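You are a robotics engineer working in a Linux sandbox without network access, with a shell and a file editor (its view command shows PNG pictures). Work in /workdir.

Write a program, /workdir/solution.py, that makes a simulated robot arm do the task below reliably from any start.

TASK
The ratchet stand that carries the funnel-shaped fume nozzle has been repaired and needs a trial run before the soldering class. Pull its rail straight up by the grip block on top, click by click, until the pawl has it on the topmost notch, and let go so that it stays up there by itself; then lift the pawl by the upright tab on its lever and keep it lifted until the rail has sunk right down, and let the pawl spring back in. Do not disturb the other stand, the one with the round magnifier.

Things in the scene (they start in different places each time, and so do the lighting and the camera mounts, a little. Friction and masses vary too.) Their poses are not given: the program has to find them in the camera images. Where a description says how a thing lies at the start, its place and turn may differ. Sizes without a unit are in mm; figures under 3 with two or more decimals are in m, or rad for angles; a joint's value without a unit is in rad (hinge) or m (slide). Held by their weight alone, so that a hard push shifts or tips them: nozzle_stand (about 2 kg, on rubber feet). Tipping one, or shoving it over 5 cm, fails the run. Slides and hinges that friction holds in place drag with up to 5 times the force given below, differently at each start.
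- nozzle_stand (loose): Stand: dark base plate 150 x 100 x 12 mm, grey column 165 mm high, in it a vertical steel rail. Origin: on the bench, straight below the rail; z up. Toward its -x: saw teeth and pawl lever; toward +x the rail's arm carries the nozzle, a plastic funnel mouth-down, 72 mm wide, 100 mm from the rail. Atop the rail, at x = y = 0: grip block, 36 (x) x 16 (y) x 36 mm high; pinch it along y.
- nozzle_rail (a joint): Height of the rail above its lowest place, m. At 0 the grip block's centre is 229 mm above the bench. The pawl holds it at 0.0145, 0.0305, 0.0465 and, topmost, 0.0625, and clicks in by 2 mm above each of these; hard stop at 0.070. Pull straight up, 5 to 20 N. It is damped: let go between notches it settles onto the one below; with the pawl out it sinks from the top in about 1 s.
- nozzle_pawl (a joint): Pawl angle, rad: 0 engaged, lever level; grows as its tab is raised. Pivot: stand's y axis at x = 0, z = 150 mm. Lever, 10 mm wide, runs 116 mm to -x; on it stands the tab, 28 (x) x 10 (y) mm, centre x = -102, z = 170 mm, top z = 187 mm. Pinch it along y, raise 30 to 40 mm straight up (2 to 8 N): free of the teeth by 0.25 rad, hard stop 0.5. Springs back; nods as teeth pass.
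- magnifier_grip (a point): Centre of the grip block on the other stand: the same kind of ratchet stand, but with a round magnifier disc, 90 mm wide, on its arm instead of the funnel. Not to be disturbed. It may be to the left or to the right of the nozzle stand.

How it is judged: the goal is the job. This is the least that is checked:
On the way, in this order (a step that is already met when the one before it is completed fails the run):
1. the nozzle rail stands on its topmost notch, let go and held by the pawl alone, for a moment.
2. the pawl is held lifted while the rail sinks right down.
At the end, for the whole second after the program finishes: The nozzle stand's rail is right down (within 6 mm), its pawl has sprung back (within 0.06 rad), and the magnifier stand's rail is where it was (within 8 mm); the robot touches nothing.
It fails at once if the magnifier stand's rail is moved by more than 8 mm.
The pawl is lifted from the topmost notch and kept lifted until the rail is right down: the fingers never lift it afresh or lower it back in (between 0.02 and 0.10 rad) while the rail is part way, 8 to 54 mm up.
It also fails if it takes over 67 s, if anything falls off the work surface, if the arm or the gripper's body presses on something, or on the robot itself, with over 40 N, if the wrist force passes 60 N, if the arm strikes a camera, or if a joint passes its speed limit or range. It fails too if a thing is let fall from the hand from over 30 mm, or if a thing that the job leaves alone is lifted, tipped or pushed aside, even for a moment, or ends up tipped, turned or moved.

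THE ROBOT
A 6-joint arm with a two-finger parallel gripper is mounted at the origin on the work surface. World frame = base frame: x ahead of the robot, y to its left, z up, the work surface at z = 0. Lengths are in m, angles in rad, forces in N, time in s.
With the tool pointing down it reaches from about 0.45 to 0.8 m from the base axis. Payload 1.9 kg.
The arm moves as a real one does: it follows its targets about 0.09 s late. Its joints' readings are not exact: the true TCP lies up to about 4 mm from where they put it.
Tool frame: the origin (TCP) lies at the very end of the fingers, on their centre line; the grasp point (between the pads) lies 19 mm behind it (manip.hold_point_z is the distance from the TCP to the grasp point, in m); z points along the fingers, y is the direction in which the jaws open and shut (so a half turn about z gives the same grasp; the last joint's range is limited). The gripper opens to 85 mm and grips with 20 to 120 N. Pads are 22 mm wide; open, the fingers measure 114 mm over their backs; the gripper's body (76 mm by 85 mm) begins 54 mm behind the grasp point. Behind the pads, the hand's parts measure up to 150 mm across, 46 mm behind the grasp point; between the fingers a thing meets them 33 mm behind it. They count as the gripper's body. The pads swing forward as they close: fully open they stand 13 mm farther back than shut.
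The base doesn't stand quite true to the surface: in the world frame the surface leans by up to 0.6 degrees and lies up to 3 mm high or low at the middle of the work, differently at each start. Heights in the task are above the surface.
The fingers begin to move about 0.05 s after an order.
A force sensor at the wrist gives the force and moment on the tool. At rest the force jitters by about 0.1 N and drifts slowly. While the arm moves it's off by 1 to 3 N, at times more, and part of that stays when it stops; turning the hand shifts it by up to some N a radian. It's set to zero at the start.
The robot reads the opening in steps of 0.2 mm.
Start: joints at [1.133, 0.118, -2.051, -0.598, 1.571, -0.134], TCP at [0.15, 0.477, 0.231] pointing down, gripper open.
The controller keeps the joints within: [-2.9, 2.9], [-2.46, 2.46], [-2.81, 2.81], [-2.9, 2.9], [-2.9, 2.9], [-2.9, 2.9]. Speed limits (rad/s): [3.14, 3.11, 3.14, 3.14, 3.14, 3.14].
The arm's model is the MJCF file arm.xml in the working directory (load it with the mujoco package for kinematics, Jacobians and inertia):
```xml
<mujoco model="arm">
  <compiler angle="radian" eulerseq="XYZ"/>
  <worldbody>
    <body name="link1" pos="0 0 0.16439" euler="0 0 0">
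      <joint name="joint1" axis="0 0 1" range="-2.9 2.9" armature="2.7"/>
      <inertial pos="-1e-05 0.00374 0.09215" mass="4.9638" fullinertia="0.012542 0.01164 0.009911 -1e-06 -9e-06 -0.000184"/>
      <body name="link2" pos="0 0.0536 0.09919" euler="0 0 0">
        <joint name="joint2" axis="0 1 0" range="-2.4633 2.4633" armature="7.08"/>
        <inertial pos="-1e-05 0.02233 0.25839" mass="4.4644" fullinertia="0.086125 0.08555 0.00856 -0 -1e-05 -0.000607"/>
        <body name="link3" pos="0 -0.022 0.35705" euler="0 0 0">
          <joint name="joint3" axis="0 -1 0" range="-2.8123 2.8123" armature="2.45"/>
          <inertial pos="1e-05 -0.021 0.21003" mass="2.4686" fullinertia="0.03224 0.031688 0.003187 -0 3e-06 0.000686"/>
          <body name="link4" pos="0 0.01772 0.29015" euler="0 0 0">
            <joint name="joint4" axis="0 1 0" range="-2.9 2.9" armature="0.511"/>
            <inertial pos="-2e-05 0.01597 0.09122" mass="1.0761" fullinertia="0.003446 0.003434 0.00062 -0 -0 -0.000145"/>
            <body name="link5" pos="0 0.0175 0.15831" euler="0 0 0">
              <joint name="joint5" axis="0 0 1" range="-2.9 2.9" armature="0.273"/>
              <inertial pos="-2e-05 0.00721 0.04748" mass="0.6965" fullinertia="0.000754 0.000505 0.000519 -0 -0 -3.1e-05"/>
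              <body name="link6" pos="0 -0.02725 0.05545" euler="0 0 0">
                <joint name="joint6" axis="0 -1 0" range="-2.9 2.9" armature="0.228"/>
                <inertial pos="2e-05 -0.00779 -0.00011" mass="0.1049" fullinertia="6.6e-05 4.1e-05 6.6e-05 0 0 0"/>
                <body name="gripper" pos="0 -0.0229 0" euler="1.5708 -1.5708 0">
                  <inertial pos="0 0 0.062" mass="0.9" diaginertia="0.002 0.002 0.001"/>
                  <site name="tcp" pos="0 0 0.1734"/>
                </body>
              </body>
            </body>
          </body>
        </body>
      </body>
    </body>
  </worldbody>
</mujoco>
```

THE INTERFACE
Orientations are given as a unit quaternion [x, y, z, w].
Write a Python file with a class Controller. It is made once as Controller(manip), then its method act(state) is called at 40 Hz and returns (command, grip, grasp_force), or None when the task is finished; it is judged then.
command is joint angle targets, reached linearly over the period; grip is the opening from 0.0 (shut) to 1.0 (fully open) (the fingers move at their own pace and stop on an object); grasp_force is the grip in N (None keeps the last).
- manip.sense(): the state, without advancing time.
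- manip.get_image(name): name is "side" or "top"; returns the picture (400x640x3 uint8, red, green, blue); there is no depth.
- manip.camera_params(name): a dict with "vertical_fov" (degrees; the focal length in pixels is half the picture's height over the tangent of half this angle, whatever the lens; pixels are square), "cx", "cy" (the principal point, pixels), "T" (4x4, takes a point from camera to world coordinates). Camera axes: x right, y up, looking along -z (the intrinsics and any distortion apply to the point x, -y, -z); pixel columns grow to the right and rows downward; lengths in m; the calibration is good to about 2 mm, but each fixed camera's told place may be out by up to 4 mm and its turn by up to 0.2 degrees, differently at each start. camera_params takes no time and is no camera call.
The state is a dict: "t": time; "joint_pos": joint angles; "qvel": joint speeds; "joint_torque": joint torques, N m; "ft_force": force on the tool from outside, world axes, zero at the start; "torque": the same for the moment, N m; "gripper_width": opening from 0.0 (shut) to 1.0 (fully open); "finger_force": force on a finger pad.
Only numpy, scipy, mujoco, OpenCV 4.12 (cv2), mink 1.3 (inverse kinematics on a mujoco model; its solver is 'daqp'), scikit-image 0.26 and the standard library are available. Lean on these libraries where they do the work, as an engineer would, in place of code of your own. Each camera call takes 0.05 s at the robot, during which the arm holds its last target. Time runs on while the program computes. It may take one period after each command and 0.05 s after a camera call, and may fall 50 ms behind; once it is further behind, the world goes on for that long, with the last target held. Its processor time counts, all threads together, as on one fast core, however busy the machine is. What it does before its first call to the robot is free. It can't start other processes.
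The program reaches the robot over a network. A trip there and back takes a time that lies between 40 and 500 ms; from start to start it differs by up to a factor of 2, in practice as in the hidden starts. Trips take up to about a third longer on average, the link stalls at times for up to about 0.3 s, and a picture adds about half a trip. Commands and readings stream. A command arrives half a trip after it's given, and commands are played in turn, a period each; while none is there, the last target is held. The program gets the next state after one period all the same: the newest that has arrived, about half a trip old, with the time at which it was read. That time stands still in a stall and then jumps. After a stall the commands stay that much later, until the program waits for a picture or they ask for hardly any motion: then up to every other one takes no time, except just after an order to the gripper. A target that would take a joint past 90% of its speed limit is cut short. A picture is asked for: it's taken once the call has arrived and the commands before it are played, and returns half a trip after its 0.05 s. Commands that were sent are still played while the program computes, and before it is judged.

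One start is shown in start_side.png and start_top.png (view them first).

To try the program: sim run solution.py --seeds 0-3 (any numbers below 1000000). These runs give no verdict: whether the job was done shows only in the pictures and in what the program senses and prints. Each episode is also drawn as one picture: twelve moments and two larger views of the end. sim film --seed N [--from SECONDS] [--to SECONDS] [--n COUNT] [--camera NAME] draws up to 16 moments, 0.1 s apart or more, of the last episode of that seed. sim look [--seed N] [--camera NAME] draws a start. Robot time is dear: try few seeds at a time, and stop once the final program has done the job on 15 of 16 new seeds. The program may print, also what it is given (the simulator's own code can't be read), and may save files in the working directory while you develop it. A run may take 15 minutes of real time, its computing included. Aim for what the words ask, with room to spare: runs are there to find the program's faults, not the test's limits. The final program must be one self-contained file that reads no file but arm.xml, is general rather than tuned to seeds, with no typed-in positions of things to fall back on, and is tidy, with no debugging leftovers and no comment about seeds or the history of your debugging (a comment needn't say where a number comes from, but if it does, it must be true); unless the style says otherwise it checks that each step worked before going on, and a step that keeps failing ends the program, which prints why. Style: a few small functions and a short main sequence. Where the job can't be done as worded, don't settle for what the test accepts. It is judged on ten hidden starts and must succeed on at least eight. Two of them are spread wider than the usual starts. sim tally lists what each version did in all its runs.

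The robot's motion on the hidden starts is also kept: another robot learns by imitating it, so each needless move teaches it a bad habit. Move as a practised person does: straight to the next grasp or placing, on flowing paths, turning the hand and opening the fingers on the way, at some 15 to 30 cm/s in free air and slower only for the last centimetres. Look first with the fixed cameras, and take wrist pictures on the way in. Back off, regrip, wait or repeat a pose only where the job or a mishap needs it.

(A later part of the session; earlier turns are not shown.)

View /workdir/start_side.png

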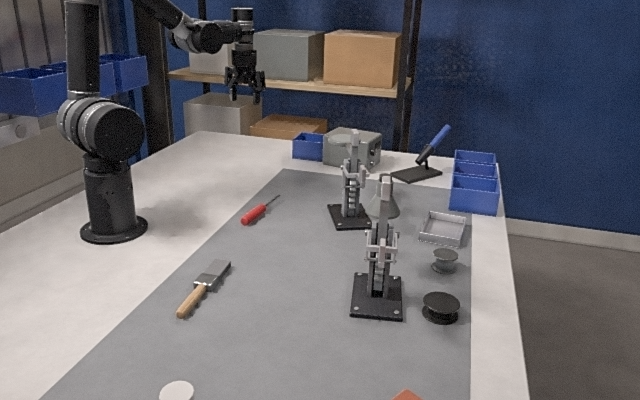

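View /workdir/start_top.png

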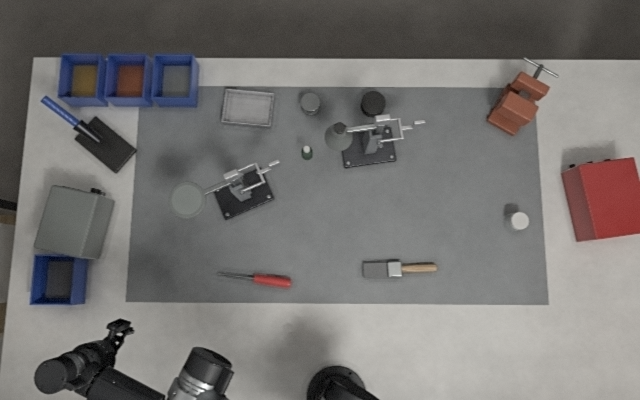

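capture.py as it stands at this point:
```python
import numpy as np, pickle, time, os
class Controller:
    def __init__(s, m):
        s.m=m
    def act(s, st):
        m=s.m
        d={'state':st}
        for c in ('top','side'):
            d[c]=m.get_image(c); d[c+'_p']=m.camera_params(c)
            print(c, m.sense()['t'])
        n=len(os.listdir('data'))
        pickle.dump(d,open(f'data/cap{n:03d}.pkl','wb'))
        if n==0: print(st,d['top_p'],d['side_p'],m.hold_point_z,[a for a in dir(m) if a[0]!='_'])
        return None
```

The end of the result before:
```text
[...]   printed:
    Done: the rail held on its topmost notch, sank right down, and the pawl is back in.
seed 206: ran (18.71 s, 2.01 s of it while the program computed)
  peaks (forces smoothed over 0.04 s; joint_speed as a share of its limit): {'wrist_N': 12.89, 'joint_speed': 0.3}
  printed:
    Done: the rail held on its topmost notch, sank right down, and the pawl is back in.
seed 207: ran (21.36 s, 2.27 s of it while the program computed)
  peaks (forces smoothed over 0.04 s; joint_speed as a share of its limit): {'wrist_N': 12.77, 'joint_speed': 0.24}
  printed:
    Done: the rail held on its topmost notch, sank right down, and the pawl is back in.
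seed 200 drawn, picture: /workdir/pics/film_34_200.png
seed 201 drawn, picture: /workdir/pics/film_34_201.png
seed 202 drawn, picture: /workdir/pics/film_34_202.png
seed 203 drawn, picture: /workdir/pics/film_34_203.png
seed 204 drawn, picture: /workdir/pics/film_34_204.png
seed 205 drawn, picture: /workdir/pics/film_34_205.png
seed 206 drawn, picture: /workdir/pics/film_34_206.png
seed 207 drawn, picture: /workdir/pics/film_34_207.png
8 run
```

```bash
cd /workdir; sim film --seed 204 --from 12 --to 22.5 --n 16 --camera side; sim film --seed 207 --from 11 --to 21.3 --n 16 --camera side; sim run solution.py --seeds 208-215 | grep -v drawn; ls -t pics | head -12
```

```text
picture: /workdir/pics/part_1_204.png
picture: /workdir/pics/part_2_207.png
seed 208: ran (19.09 s, 2.09 s of it while the program computed)
  peaks (forces smoothed over 0.04 s; joint_speed as a share of its limit): {'wrist_N': 12.41, 'joint_speed': 0.23}
  printed:
    Done: the rail held on its topmost notch, sank right down, and the pawl is back in.
seed 209: ran (20.5 s, 2.07 s of it while the program computed)
  peaks (forces smoothed over 0.04 s; joint_speed as a share of its limit): {'wrist_N': 13.42, 'joint_speed': 0.21}
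  printed:
    Done: the rail held on its topmost notch, sank right down, and the pawl is back in.
seed 210: ran (19.74 s, 2.1 s of it while the program computed)
  peaks (forces smoothed over 0.04 s; joint_speed as a share of its limit): {'wrist_N': 12.58, 'joint_speed': 0.24}
  printed:
    Done: the rail held on its topmost notch, sank right down, and the pawl is back in.
seed 211: ran (18.82 s, 2.08 s of it while the program computed)
  peaks (forces smoothed over 0.04 s; joint_speed as a share of its limit): {'wrist_N': 12.26, 'joint_speed': 0.27}
  printed:
    Done: the rail held on its topmost notch, sank right down, and the pawl is back in.
seed 212: ran (20.02 s, 1.88 s of it while the program computed)
  peaks (forces smoothed over 0.04 s; joint_speed as a share of its limit): {'wrist_N': 13.88, 'joint_speed': 0.22}
  printed:
    Done: the rail held on its topmost notch, sank right down, and the pawl is back in.
seed 213: ran (19.35 s, 1.85 s of it while the program computed)
  peaks (forces smoothed over 0.04 s; joint_speed as a share of its limit): {'wrist_N': 13.22, 'joint_speed': 0.22}
  printed:
    Done: the rail held on its topmost notch, sank right down, and the pawl is back in.
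seed 214: ran (18.17 s, 1.99 s of it while the program computed)
  peaks (forces smoothed over 0.04 s; joint_speed as a share of its limit): {'wrist_N': 13.24, 'joint_speed': 0.39}
  printed:
    Done: the rail held on its topmost notch, sank right down, and the pawl is back in.
seed 215: ran (22.61 s, 2.14 s of it while the program computed)
  peaks (forces smoothed over 0.04 s; joint_speed as a share of its limit): {'wrist_N': 11.36, 'joint_speed': 0.39}
  printed:
    Done: the rail held on its topmost notch, sank right down, and the pawl is back in.
8 run
film_42_215.png
film_42_214.png
film_42_213.png
film_42_212.png
film_42_211.png
film_42_210.png
film_42_209.png
film_42_208.png
part_2_207.png
part_1_204.png
film_34_207.png
film_34_206.png
```

View /workdir/pics/part_1_204.png

```bash
cd /workdir; python - <<'E'
import cv2,glob,numpy as np
F=sorted(glob.glob('pics/film_34_*')+glob.glob('pics/film_42_*'))
for j in (0,1):
    rows=[]
    for f in F[8*j:8*j+8]:
        im=cv2.imread(f);t=lambda k:cv2.resize(im[k//4*225:k//4*225+225,k%4*300:k%4*300+300][35:205,110:230],None,fx=1.5,fy=1.5,interpolation=cv2.INTER_CUBIC)
        r=np.hstack([t(k) for k in (0,4,5,6,7,8,9,10,11)]+[cv2.resize(im[675:,:600][60:330,80:520],(415,255))]);cv2.putText(r,f[-7:-4],(2,15),0,.6,(0,255,255),2);rows.append(r)
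    cv2.imwrite(f'pics/sum{j}.png',np.vstack(rows))
E
sim tally
```

View /workdir/pics/sum0.png

View /workdir/pics/sum1.png

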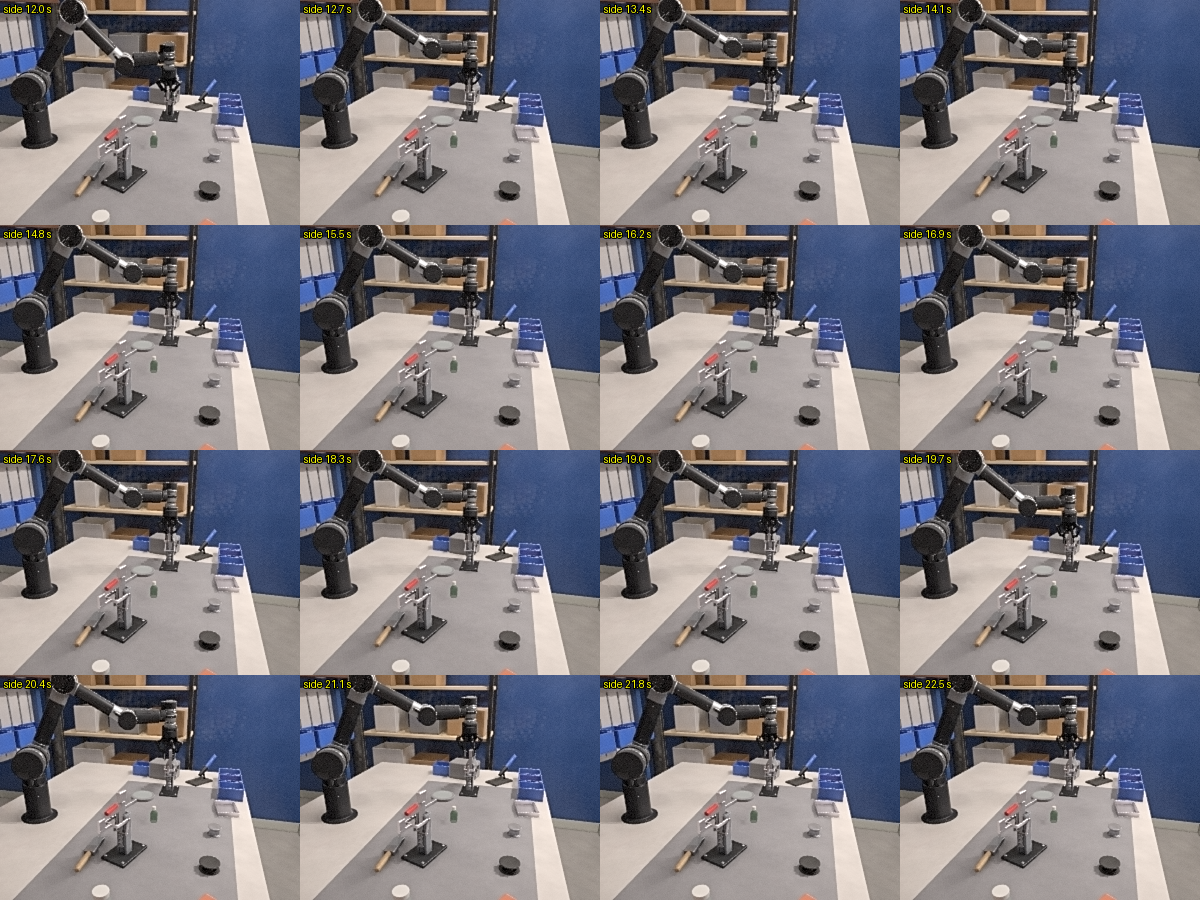

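```text
version 1, capture.py: 8 runs, on seeds 0-7; peak wrist force 0 N, highest fall 0 mm, largest shift of a thing to be left alone 0 mm
version 2, dev.py: 2 runs, on seeds 0-1; peak wrist force 12 N, highest fall 0 mm, largest shift of a thing to be left alone 0 mm
version 3, dev.py: 3 runs, on seeds 1-3; peak wrist force 17 N, highest fall 0 mm, largest shift of a thing to be left alone 0 mm
version 4, dev.py: 4 runs, on seeds 4-7; peak wrist force 13 N, highest fall 0 mm, largest shift of a thing to be left alone 0 mm
version 5, solution.py: 8 runs, on seeds 100-107; peak wrist force 42 N, highest fall 8 mm, largest shift of a thing to be left alone 0 mm
version 6, dev.py: 1 runs, on seeds 101; peak wrist force 13 N, highest fall 0 mm, largest shift of a thing to be left alone 0 mm
version 7, solution.py as it stands: 16 runs, on seeds 200-215; peak wrist force 14 N, highest fall 0 mm, largest shift of a thing to be left alone 0 mm
```

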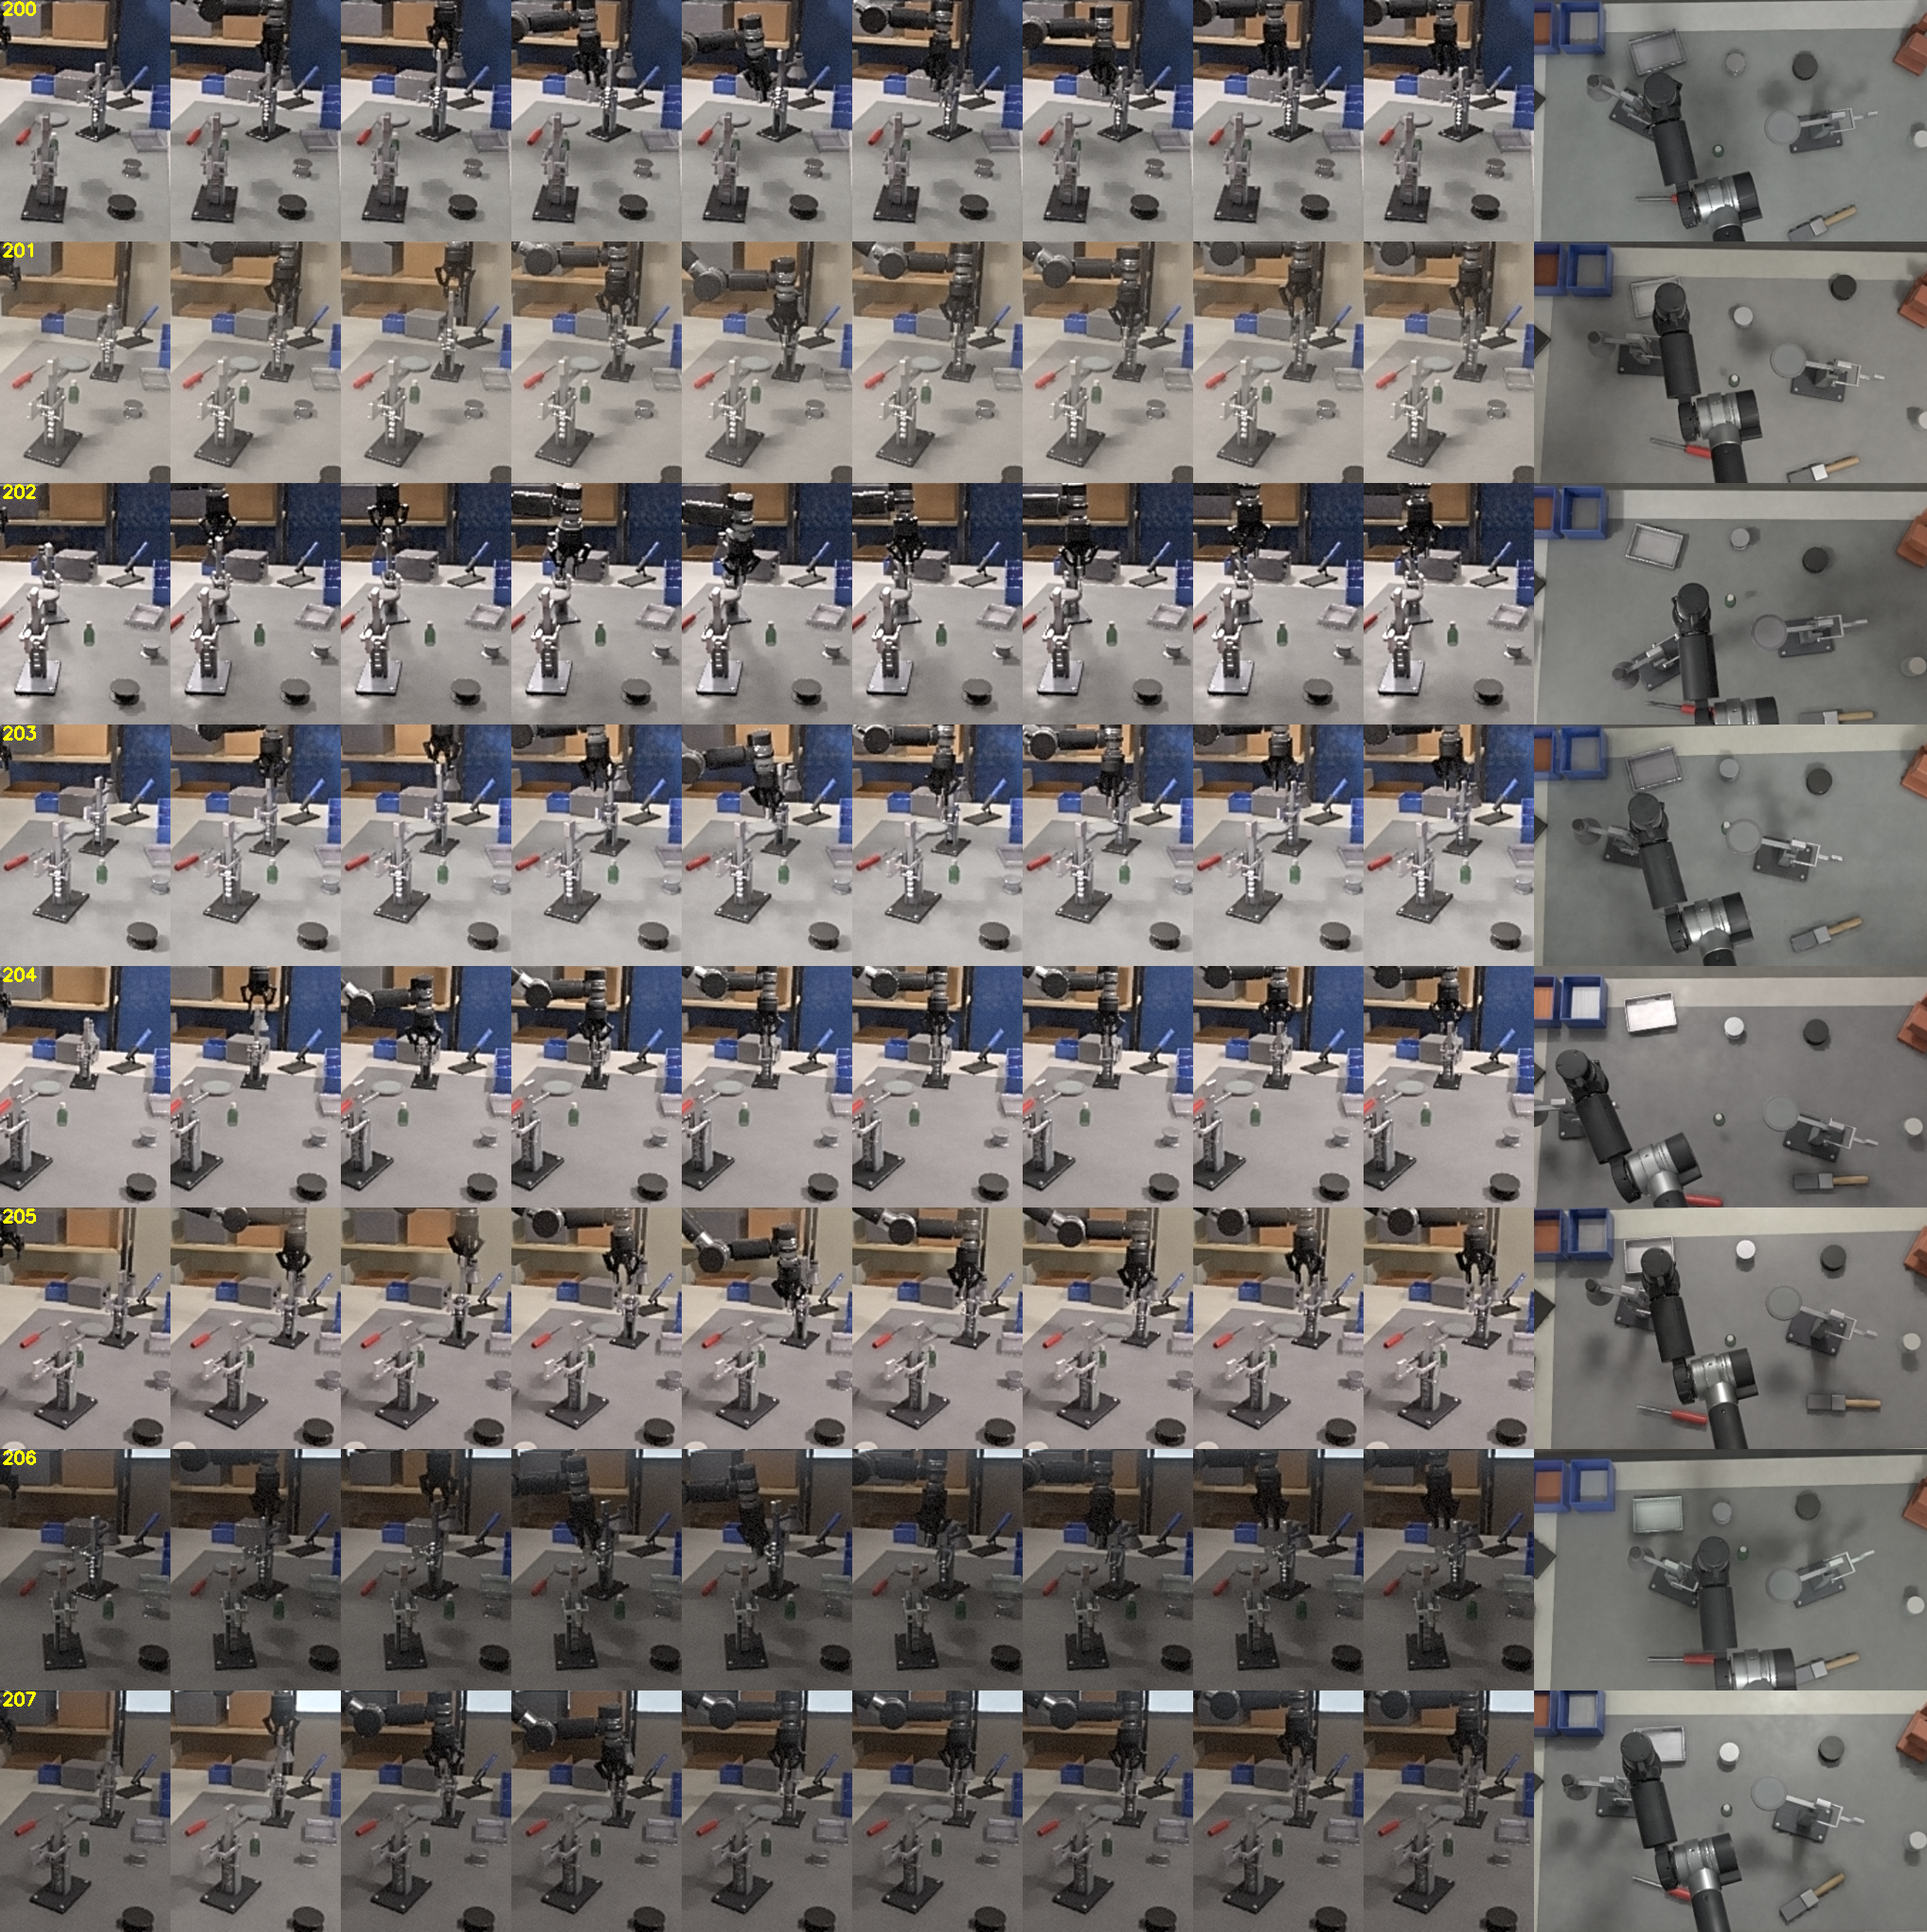

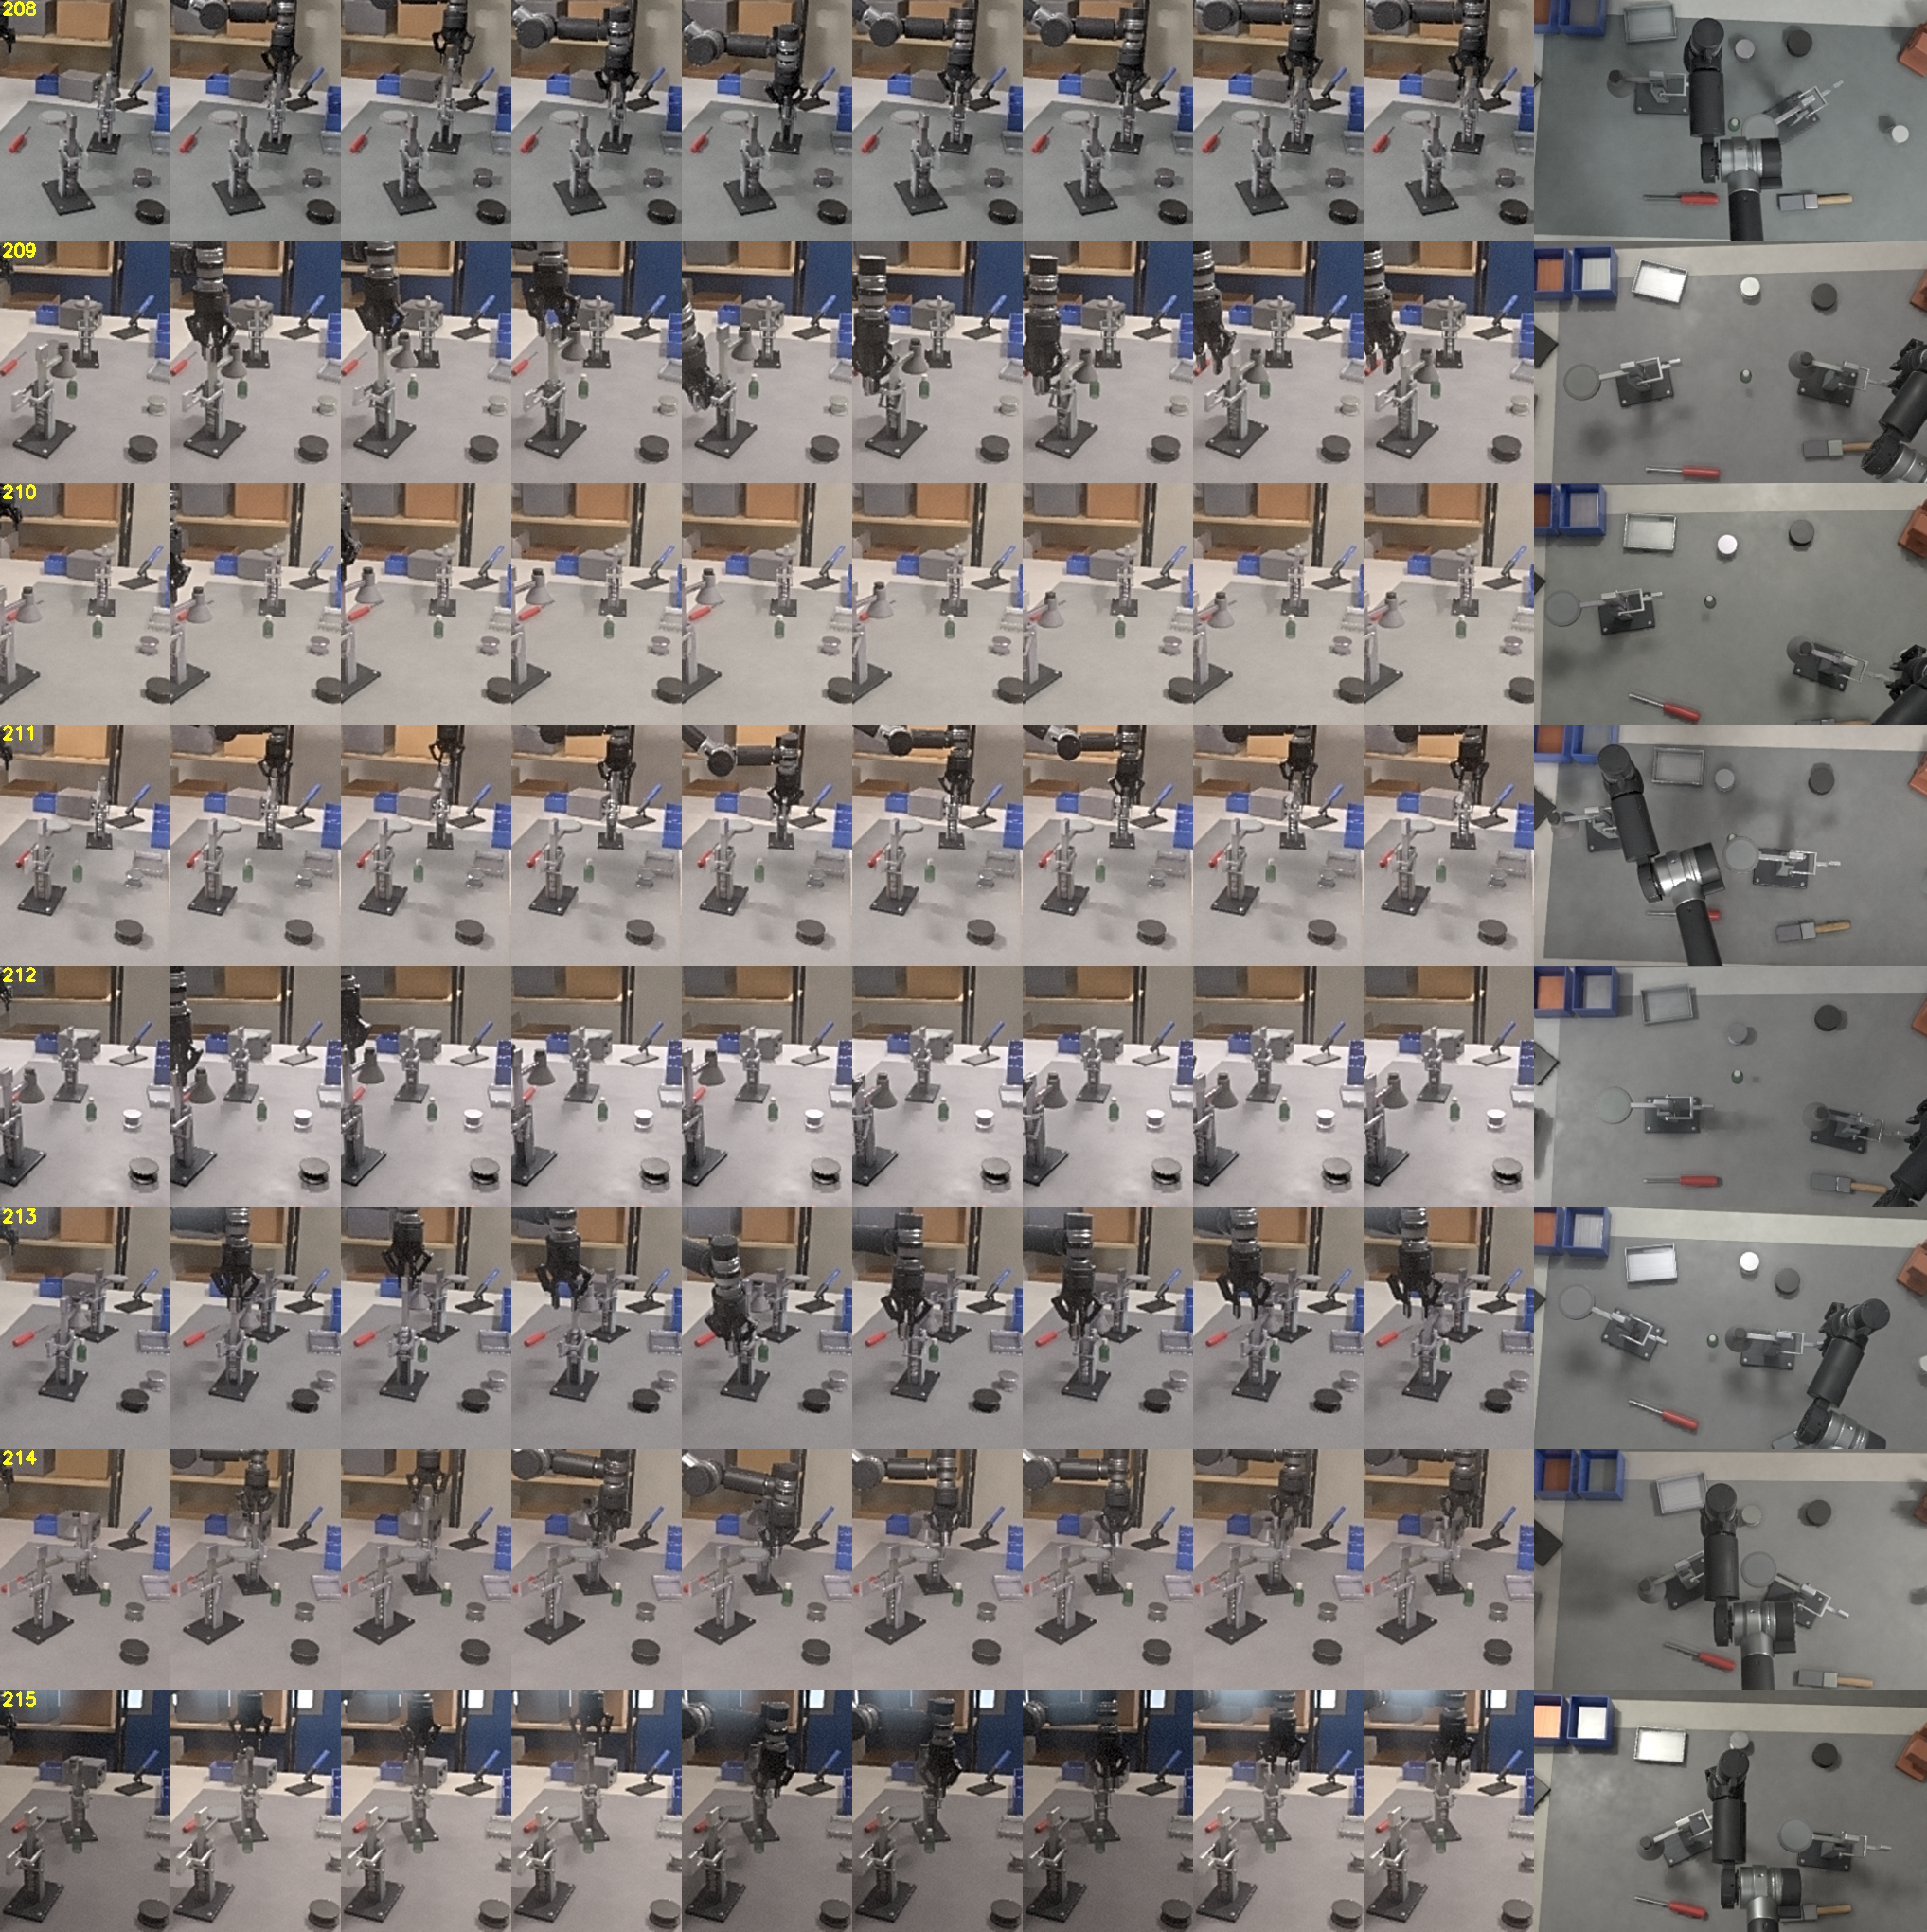

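```bash
cd /workdir; sim film --seed 215 --from 6 --to 14.5 --n 16 --camera side; python - <<'E'
import cv2,glob,numpy as np
im=cv2.imread(glob.glob('pics/part_*_215.png')[0])
t=lambda k:cv2.resize(im[k//4*225:k//4*225+225,k%4*300:k%4*300+300][20:150,135:195],None,fx=4,fy=4,interpolation=cv2.INTER_CUBIC)
cv2.imwrite('pics/z.png',cv2.convertScaleAbs(np.vstack([np.hstack([t(k) for k in range(j,j+8)]) for j in(0,8)]),alpha=1.6))
E
sed -n '/^# -* the job/,$p' solution.py; wc -l solution.py; awk 'length>110' solution.py
```

View /workdir/pics/z.png

```text
picture: /workdir/pics/part_3_215.png
# ---------------------------------------------------------------- the job

def raise_rail(manip, arm, stand, pose, height):
    """Pull the rail past its last click and see that it stays. Returns the pose, corrected by touch."""
    yield from arm.swing_to(placed(BLOCK + height * UP, pose), pose[2], BLOCK_OPENING)
    for attempt in range(2):
        if attempt:  # regrip high on the block, which keeps the palm off it
            yield from arm.move_by(placed(BLOCK + (height + 0.006) * UP, pose) - arm.point, 0.1)
        pose = pose + (yield from arm.pinch(BLOCK_WIDTH, 40.0))
        yield from arm.move_by((PULL_TO - height) * UP, 0.04)
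        yield from arm.wait(0.15)
        yield from arm.let_go(BLOCK_OPENING)
        scores = stand.notch_scores(look(manip))
        if scores.max() - scores[-1] < CLEAR_LEAD:
            return pose
        height = NOTCHES[scores.argmax()]
    raise Failure("the rail does not stay on its topmost notch")


def swing_pawl(arm, pose, leans, start, end):
    """Carry the pinched tab round its pivot, the hand pitching with it."""
    arc = placed([swung(TAB, angle) for angle in np.linspace(start, end, 20)], pose)
    yield from arm.follow(arc, 0.05, lean=leans[0] + (leans[1] - leans[0]) * end / PAWL_OUT)


def release_rail(manip, arm, stand, pose):
    """Hold the pawl out until the rail is seen to be down, then give it back to its spring."""
    tab = placed(TAB, pose)
    # The hand starts leaning away from the rail, so that it can pitch with the lever and stay
    # clear of the grip block. At either end of the arm's reach the wrist has less room to lean.
    lean_back = np.interp(polar(tab)[0], [0.40, 0.46, 0.74, 0.80], [0.0, 0.25, 0.25, 0.0])
    leans = np.outer([-lean_back, 0.10], placed([0, 1, 0], (0, 0, pose[2])))
    corner = np.append(tab[:2], arm.point[2])
    yield from arm.follow(bezier(arm.point, corner, corner, tab), 0.2, (0.4, 0.8),
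                          opening=TAB_OPENING, lean=leans[0])
    pose = pose + (yield from arm.pinch(TAB_WIDTH, 20.0))
    yield from swing_pawl(arm, pose, leans, 0.0, PAWL_OUT)
    for _ in range(ATTEMPTS):
        yield from arm.wait(1.3)
        if stand.rail_height(look(manip), PAWL_OUT) == 0:
            break
    # The hand may hide the rail here, so the verdict is left to the pictures taken after it is off.
    yield from swing_pawl(arm, pose, leans, PAWL_OUT, PAWL_LET_GO)
    yield from arm.let_go(TAB_OPENING)
    yield from arm.move_by(0.07 * UP, 0.15)
    views = look(manip)
    if stand.rail_height(views) != 0:
        raise Failure("the rail has not sunk right down")
    if not stand.pawl_is_in(views):
        raise Failure("the pawl has not sprung back")


def job(manip, arm):
    stand, pose, height = find_nozzle_stand(manip)
    pose = yield from raise_rail(manip, arm, stand, pose, height)
    yield from release_rail(manip, arm, stand, pose)
    print("Done: the rail held on its topmost notch, sank right down, and the pawl is back in.")


class Controller:
    def __init__(self, manip):
        self.arm = Arm(manip)
        self.commands = job(manip, self.arm)

    def act(self, state):
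        self.arm.state = state
        try:
            return next(self.commands, None)
        except Failure as why:
            print(f"Stopped: {why}.")
            return None
410 solution.py
            raise Failure(f"the jaws closed to {self.width * 1000:.0f} mm on a {thickness * 1000:.0f} mm part")
```

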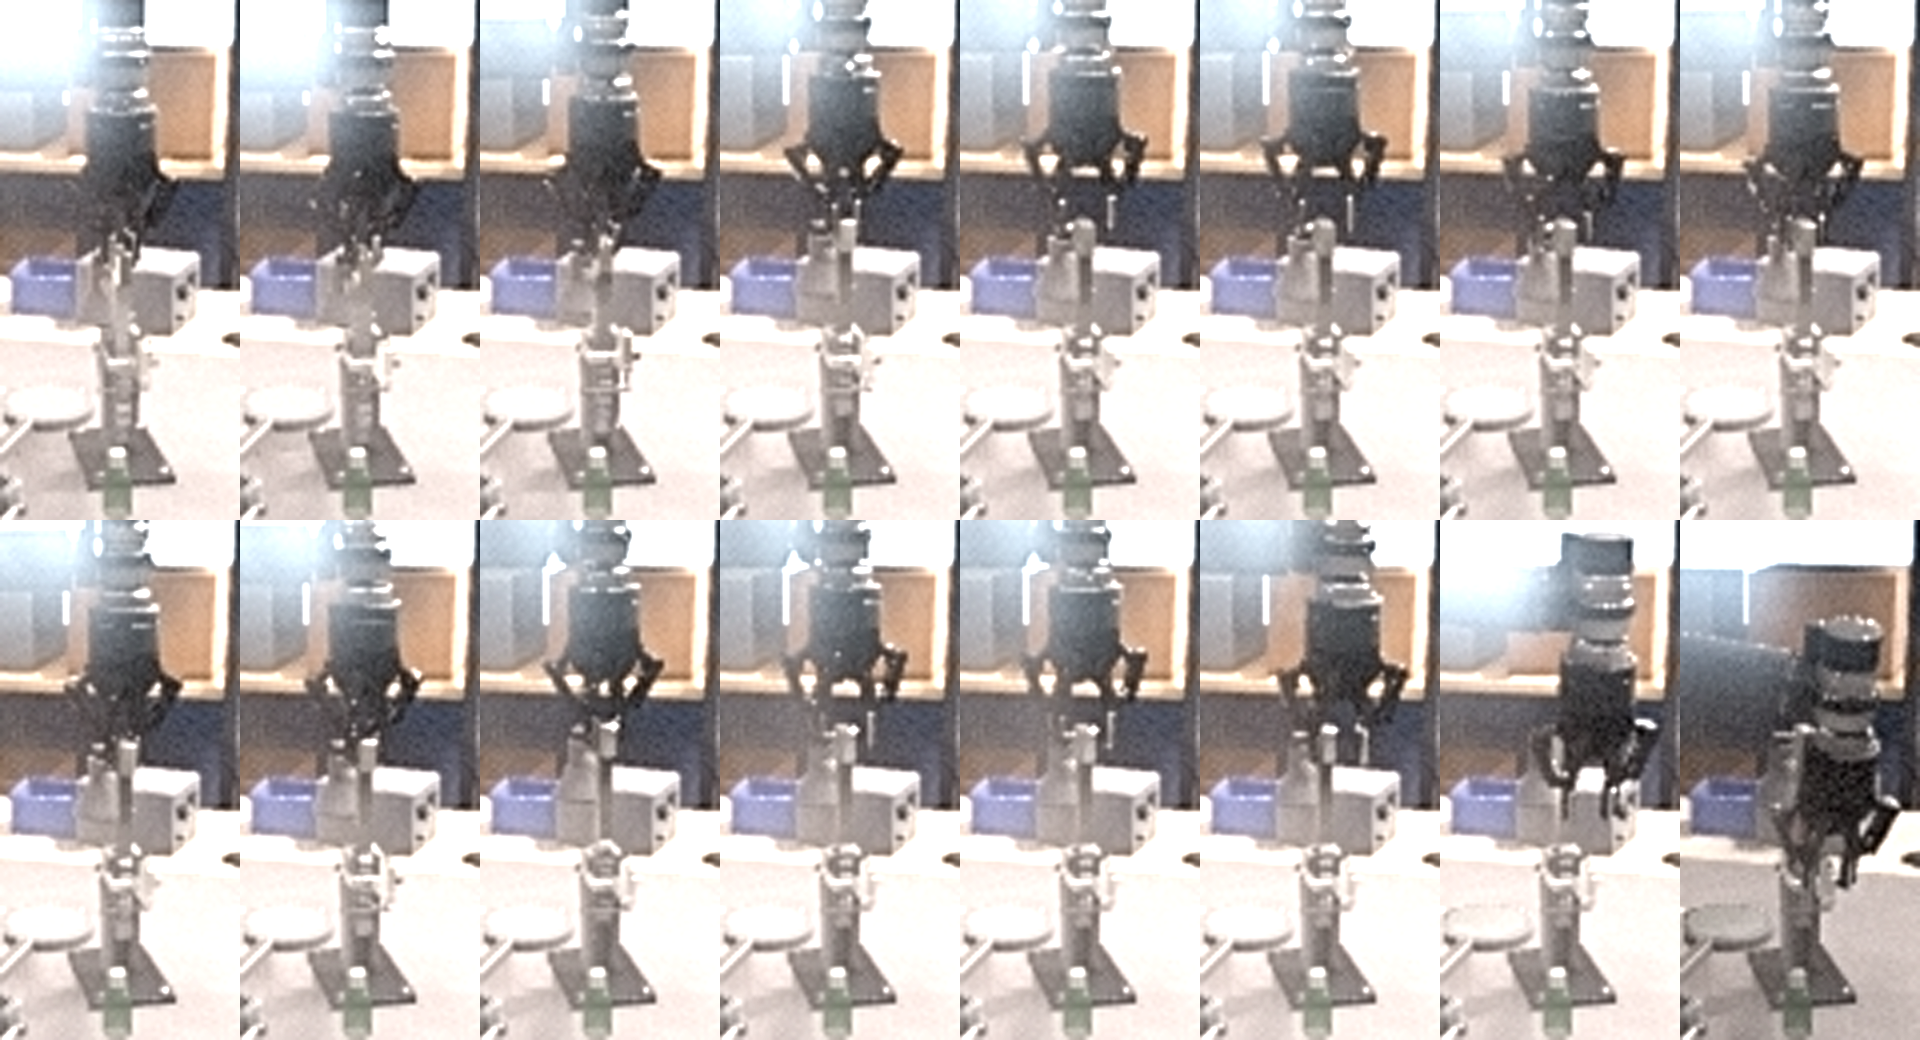

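```bash
cd /workdir; sim run capture.py --seeds 215 | head -1; cat > t10.py <<'E'
import pickle,cv2,numpy as np,solution as S
d=pickle.load(open('data/cap008.pkl','rb'))
class M:
    get_image=lambda s,n:d[n]
    camera_params=lambda s,n:d[n+'_p']
st,p,h=S.find_nozzle_stand(M());V=S.look(M());print(st.pose,st.shift,h,st.notch_scores(V).round())
row=[]
for c,v in enumerate(V):
  print([round(v.match(v.outline(S.stand_model(S.FUNNEL,h),st.pose),st.pose,st.shift*c)) for h in S.NOTCHES])
  for h in (None,.0145):
    o=(v.pixels(S.placed([.02,0,.14],p))-(60,70)).astype(int);im=cv2.resize(v.image[o[1]:o[1]+150,o[0]:o[0]+120],None,fx=4,fy=4,interpolation=cv2.INTER_CUBIC)
    if h:
        for a in (v.pixels(S.placed(v.outline(S.stand_model(S.FUNNEL,h),st.pose),st.pose))+st.shift*c).mean(1): cv2.circle(im,tuple(((a-o+.5)*4-.5).round().astype(int)),1,(255,0,0),-1)
    row.append(im)
cv2.imwrite('pics/chk.png',np.hstack(row)[...,::-1])
E
python t10.py
```

View /workdir/pics/chk.png

```text
seed 215: ran (1.79 s)
[0.52894531 0.17271235 2.03690958] [ 0.63991928 -0.46375275] 0.0305 [564. 635. 653. 627. 575.]
[302, 323, 378, 368, 315]
[253, 277, 242, 234, 228]
```

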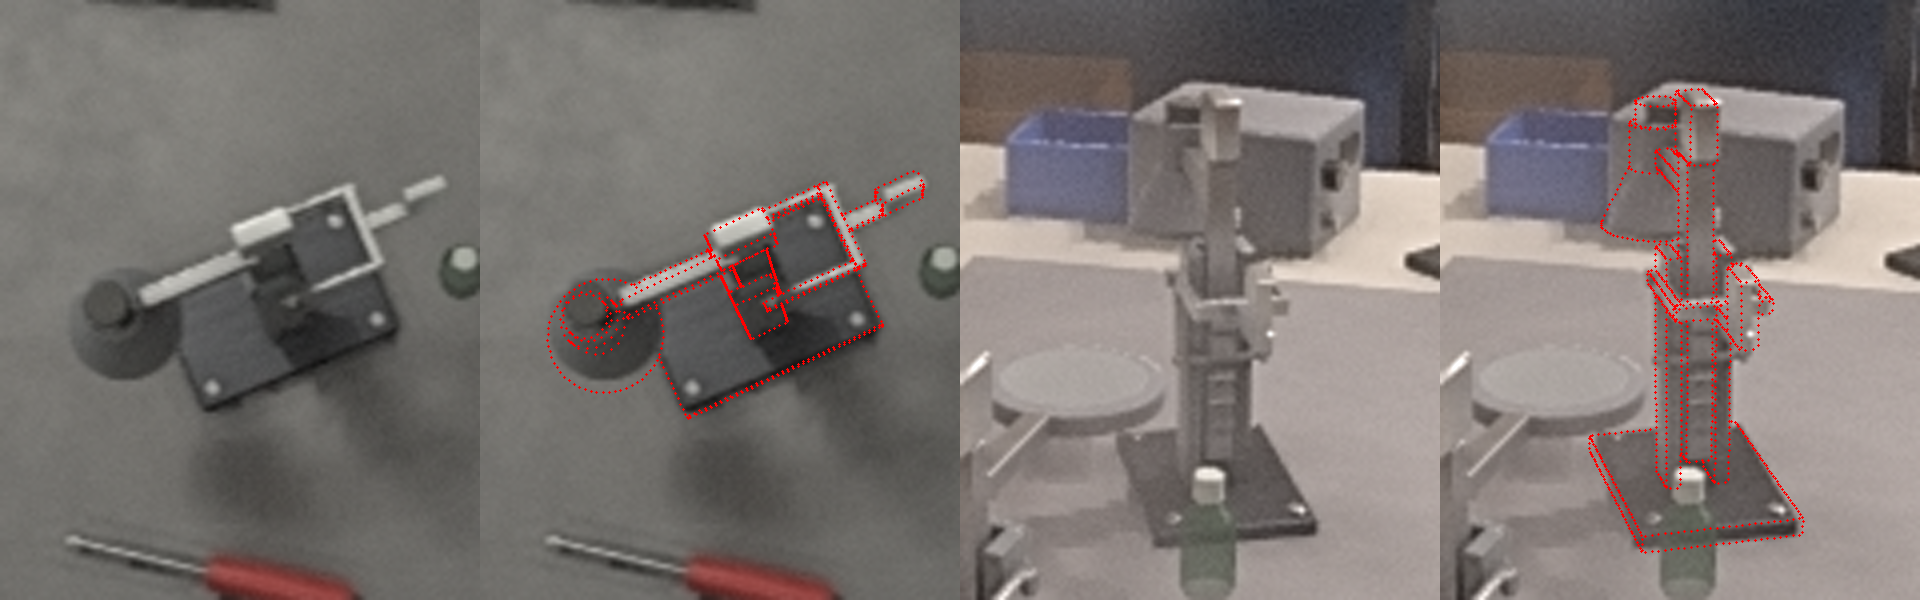

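```bash
cd /workdir; rm -rf t[0-9]*.py v.py v2.py vis.py geo.py chk.py plot.py dev.py devtail.py capture.py data logs __pycache__; ls; sim tally | tail -3
```

```text
arm.xml
pics
solution.py
start_side.png
start_top.png
version 5, solution.py: 8 runs, on seeds 100-107; peak wrist force 42 N, highest fall 8 mm, largest shift of a thing to be left alone 0 mm
version 6, dev.py: 1 runs, on seeds 101; peak wrist force 13 N, highest fall 0 mm, largest shift of a thing to be left alone 0 mm
version 7, solution.py as it stands: 16 runs, on seeds 200-215; peak wrist force 14 N, highest fall 0 mm, largest shift of a thing to be left alone 0 mm
```

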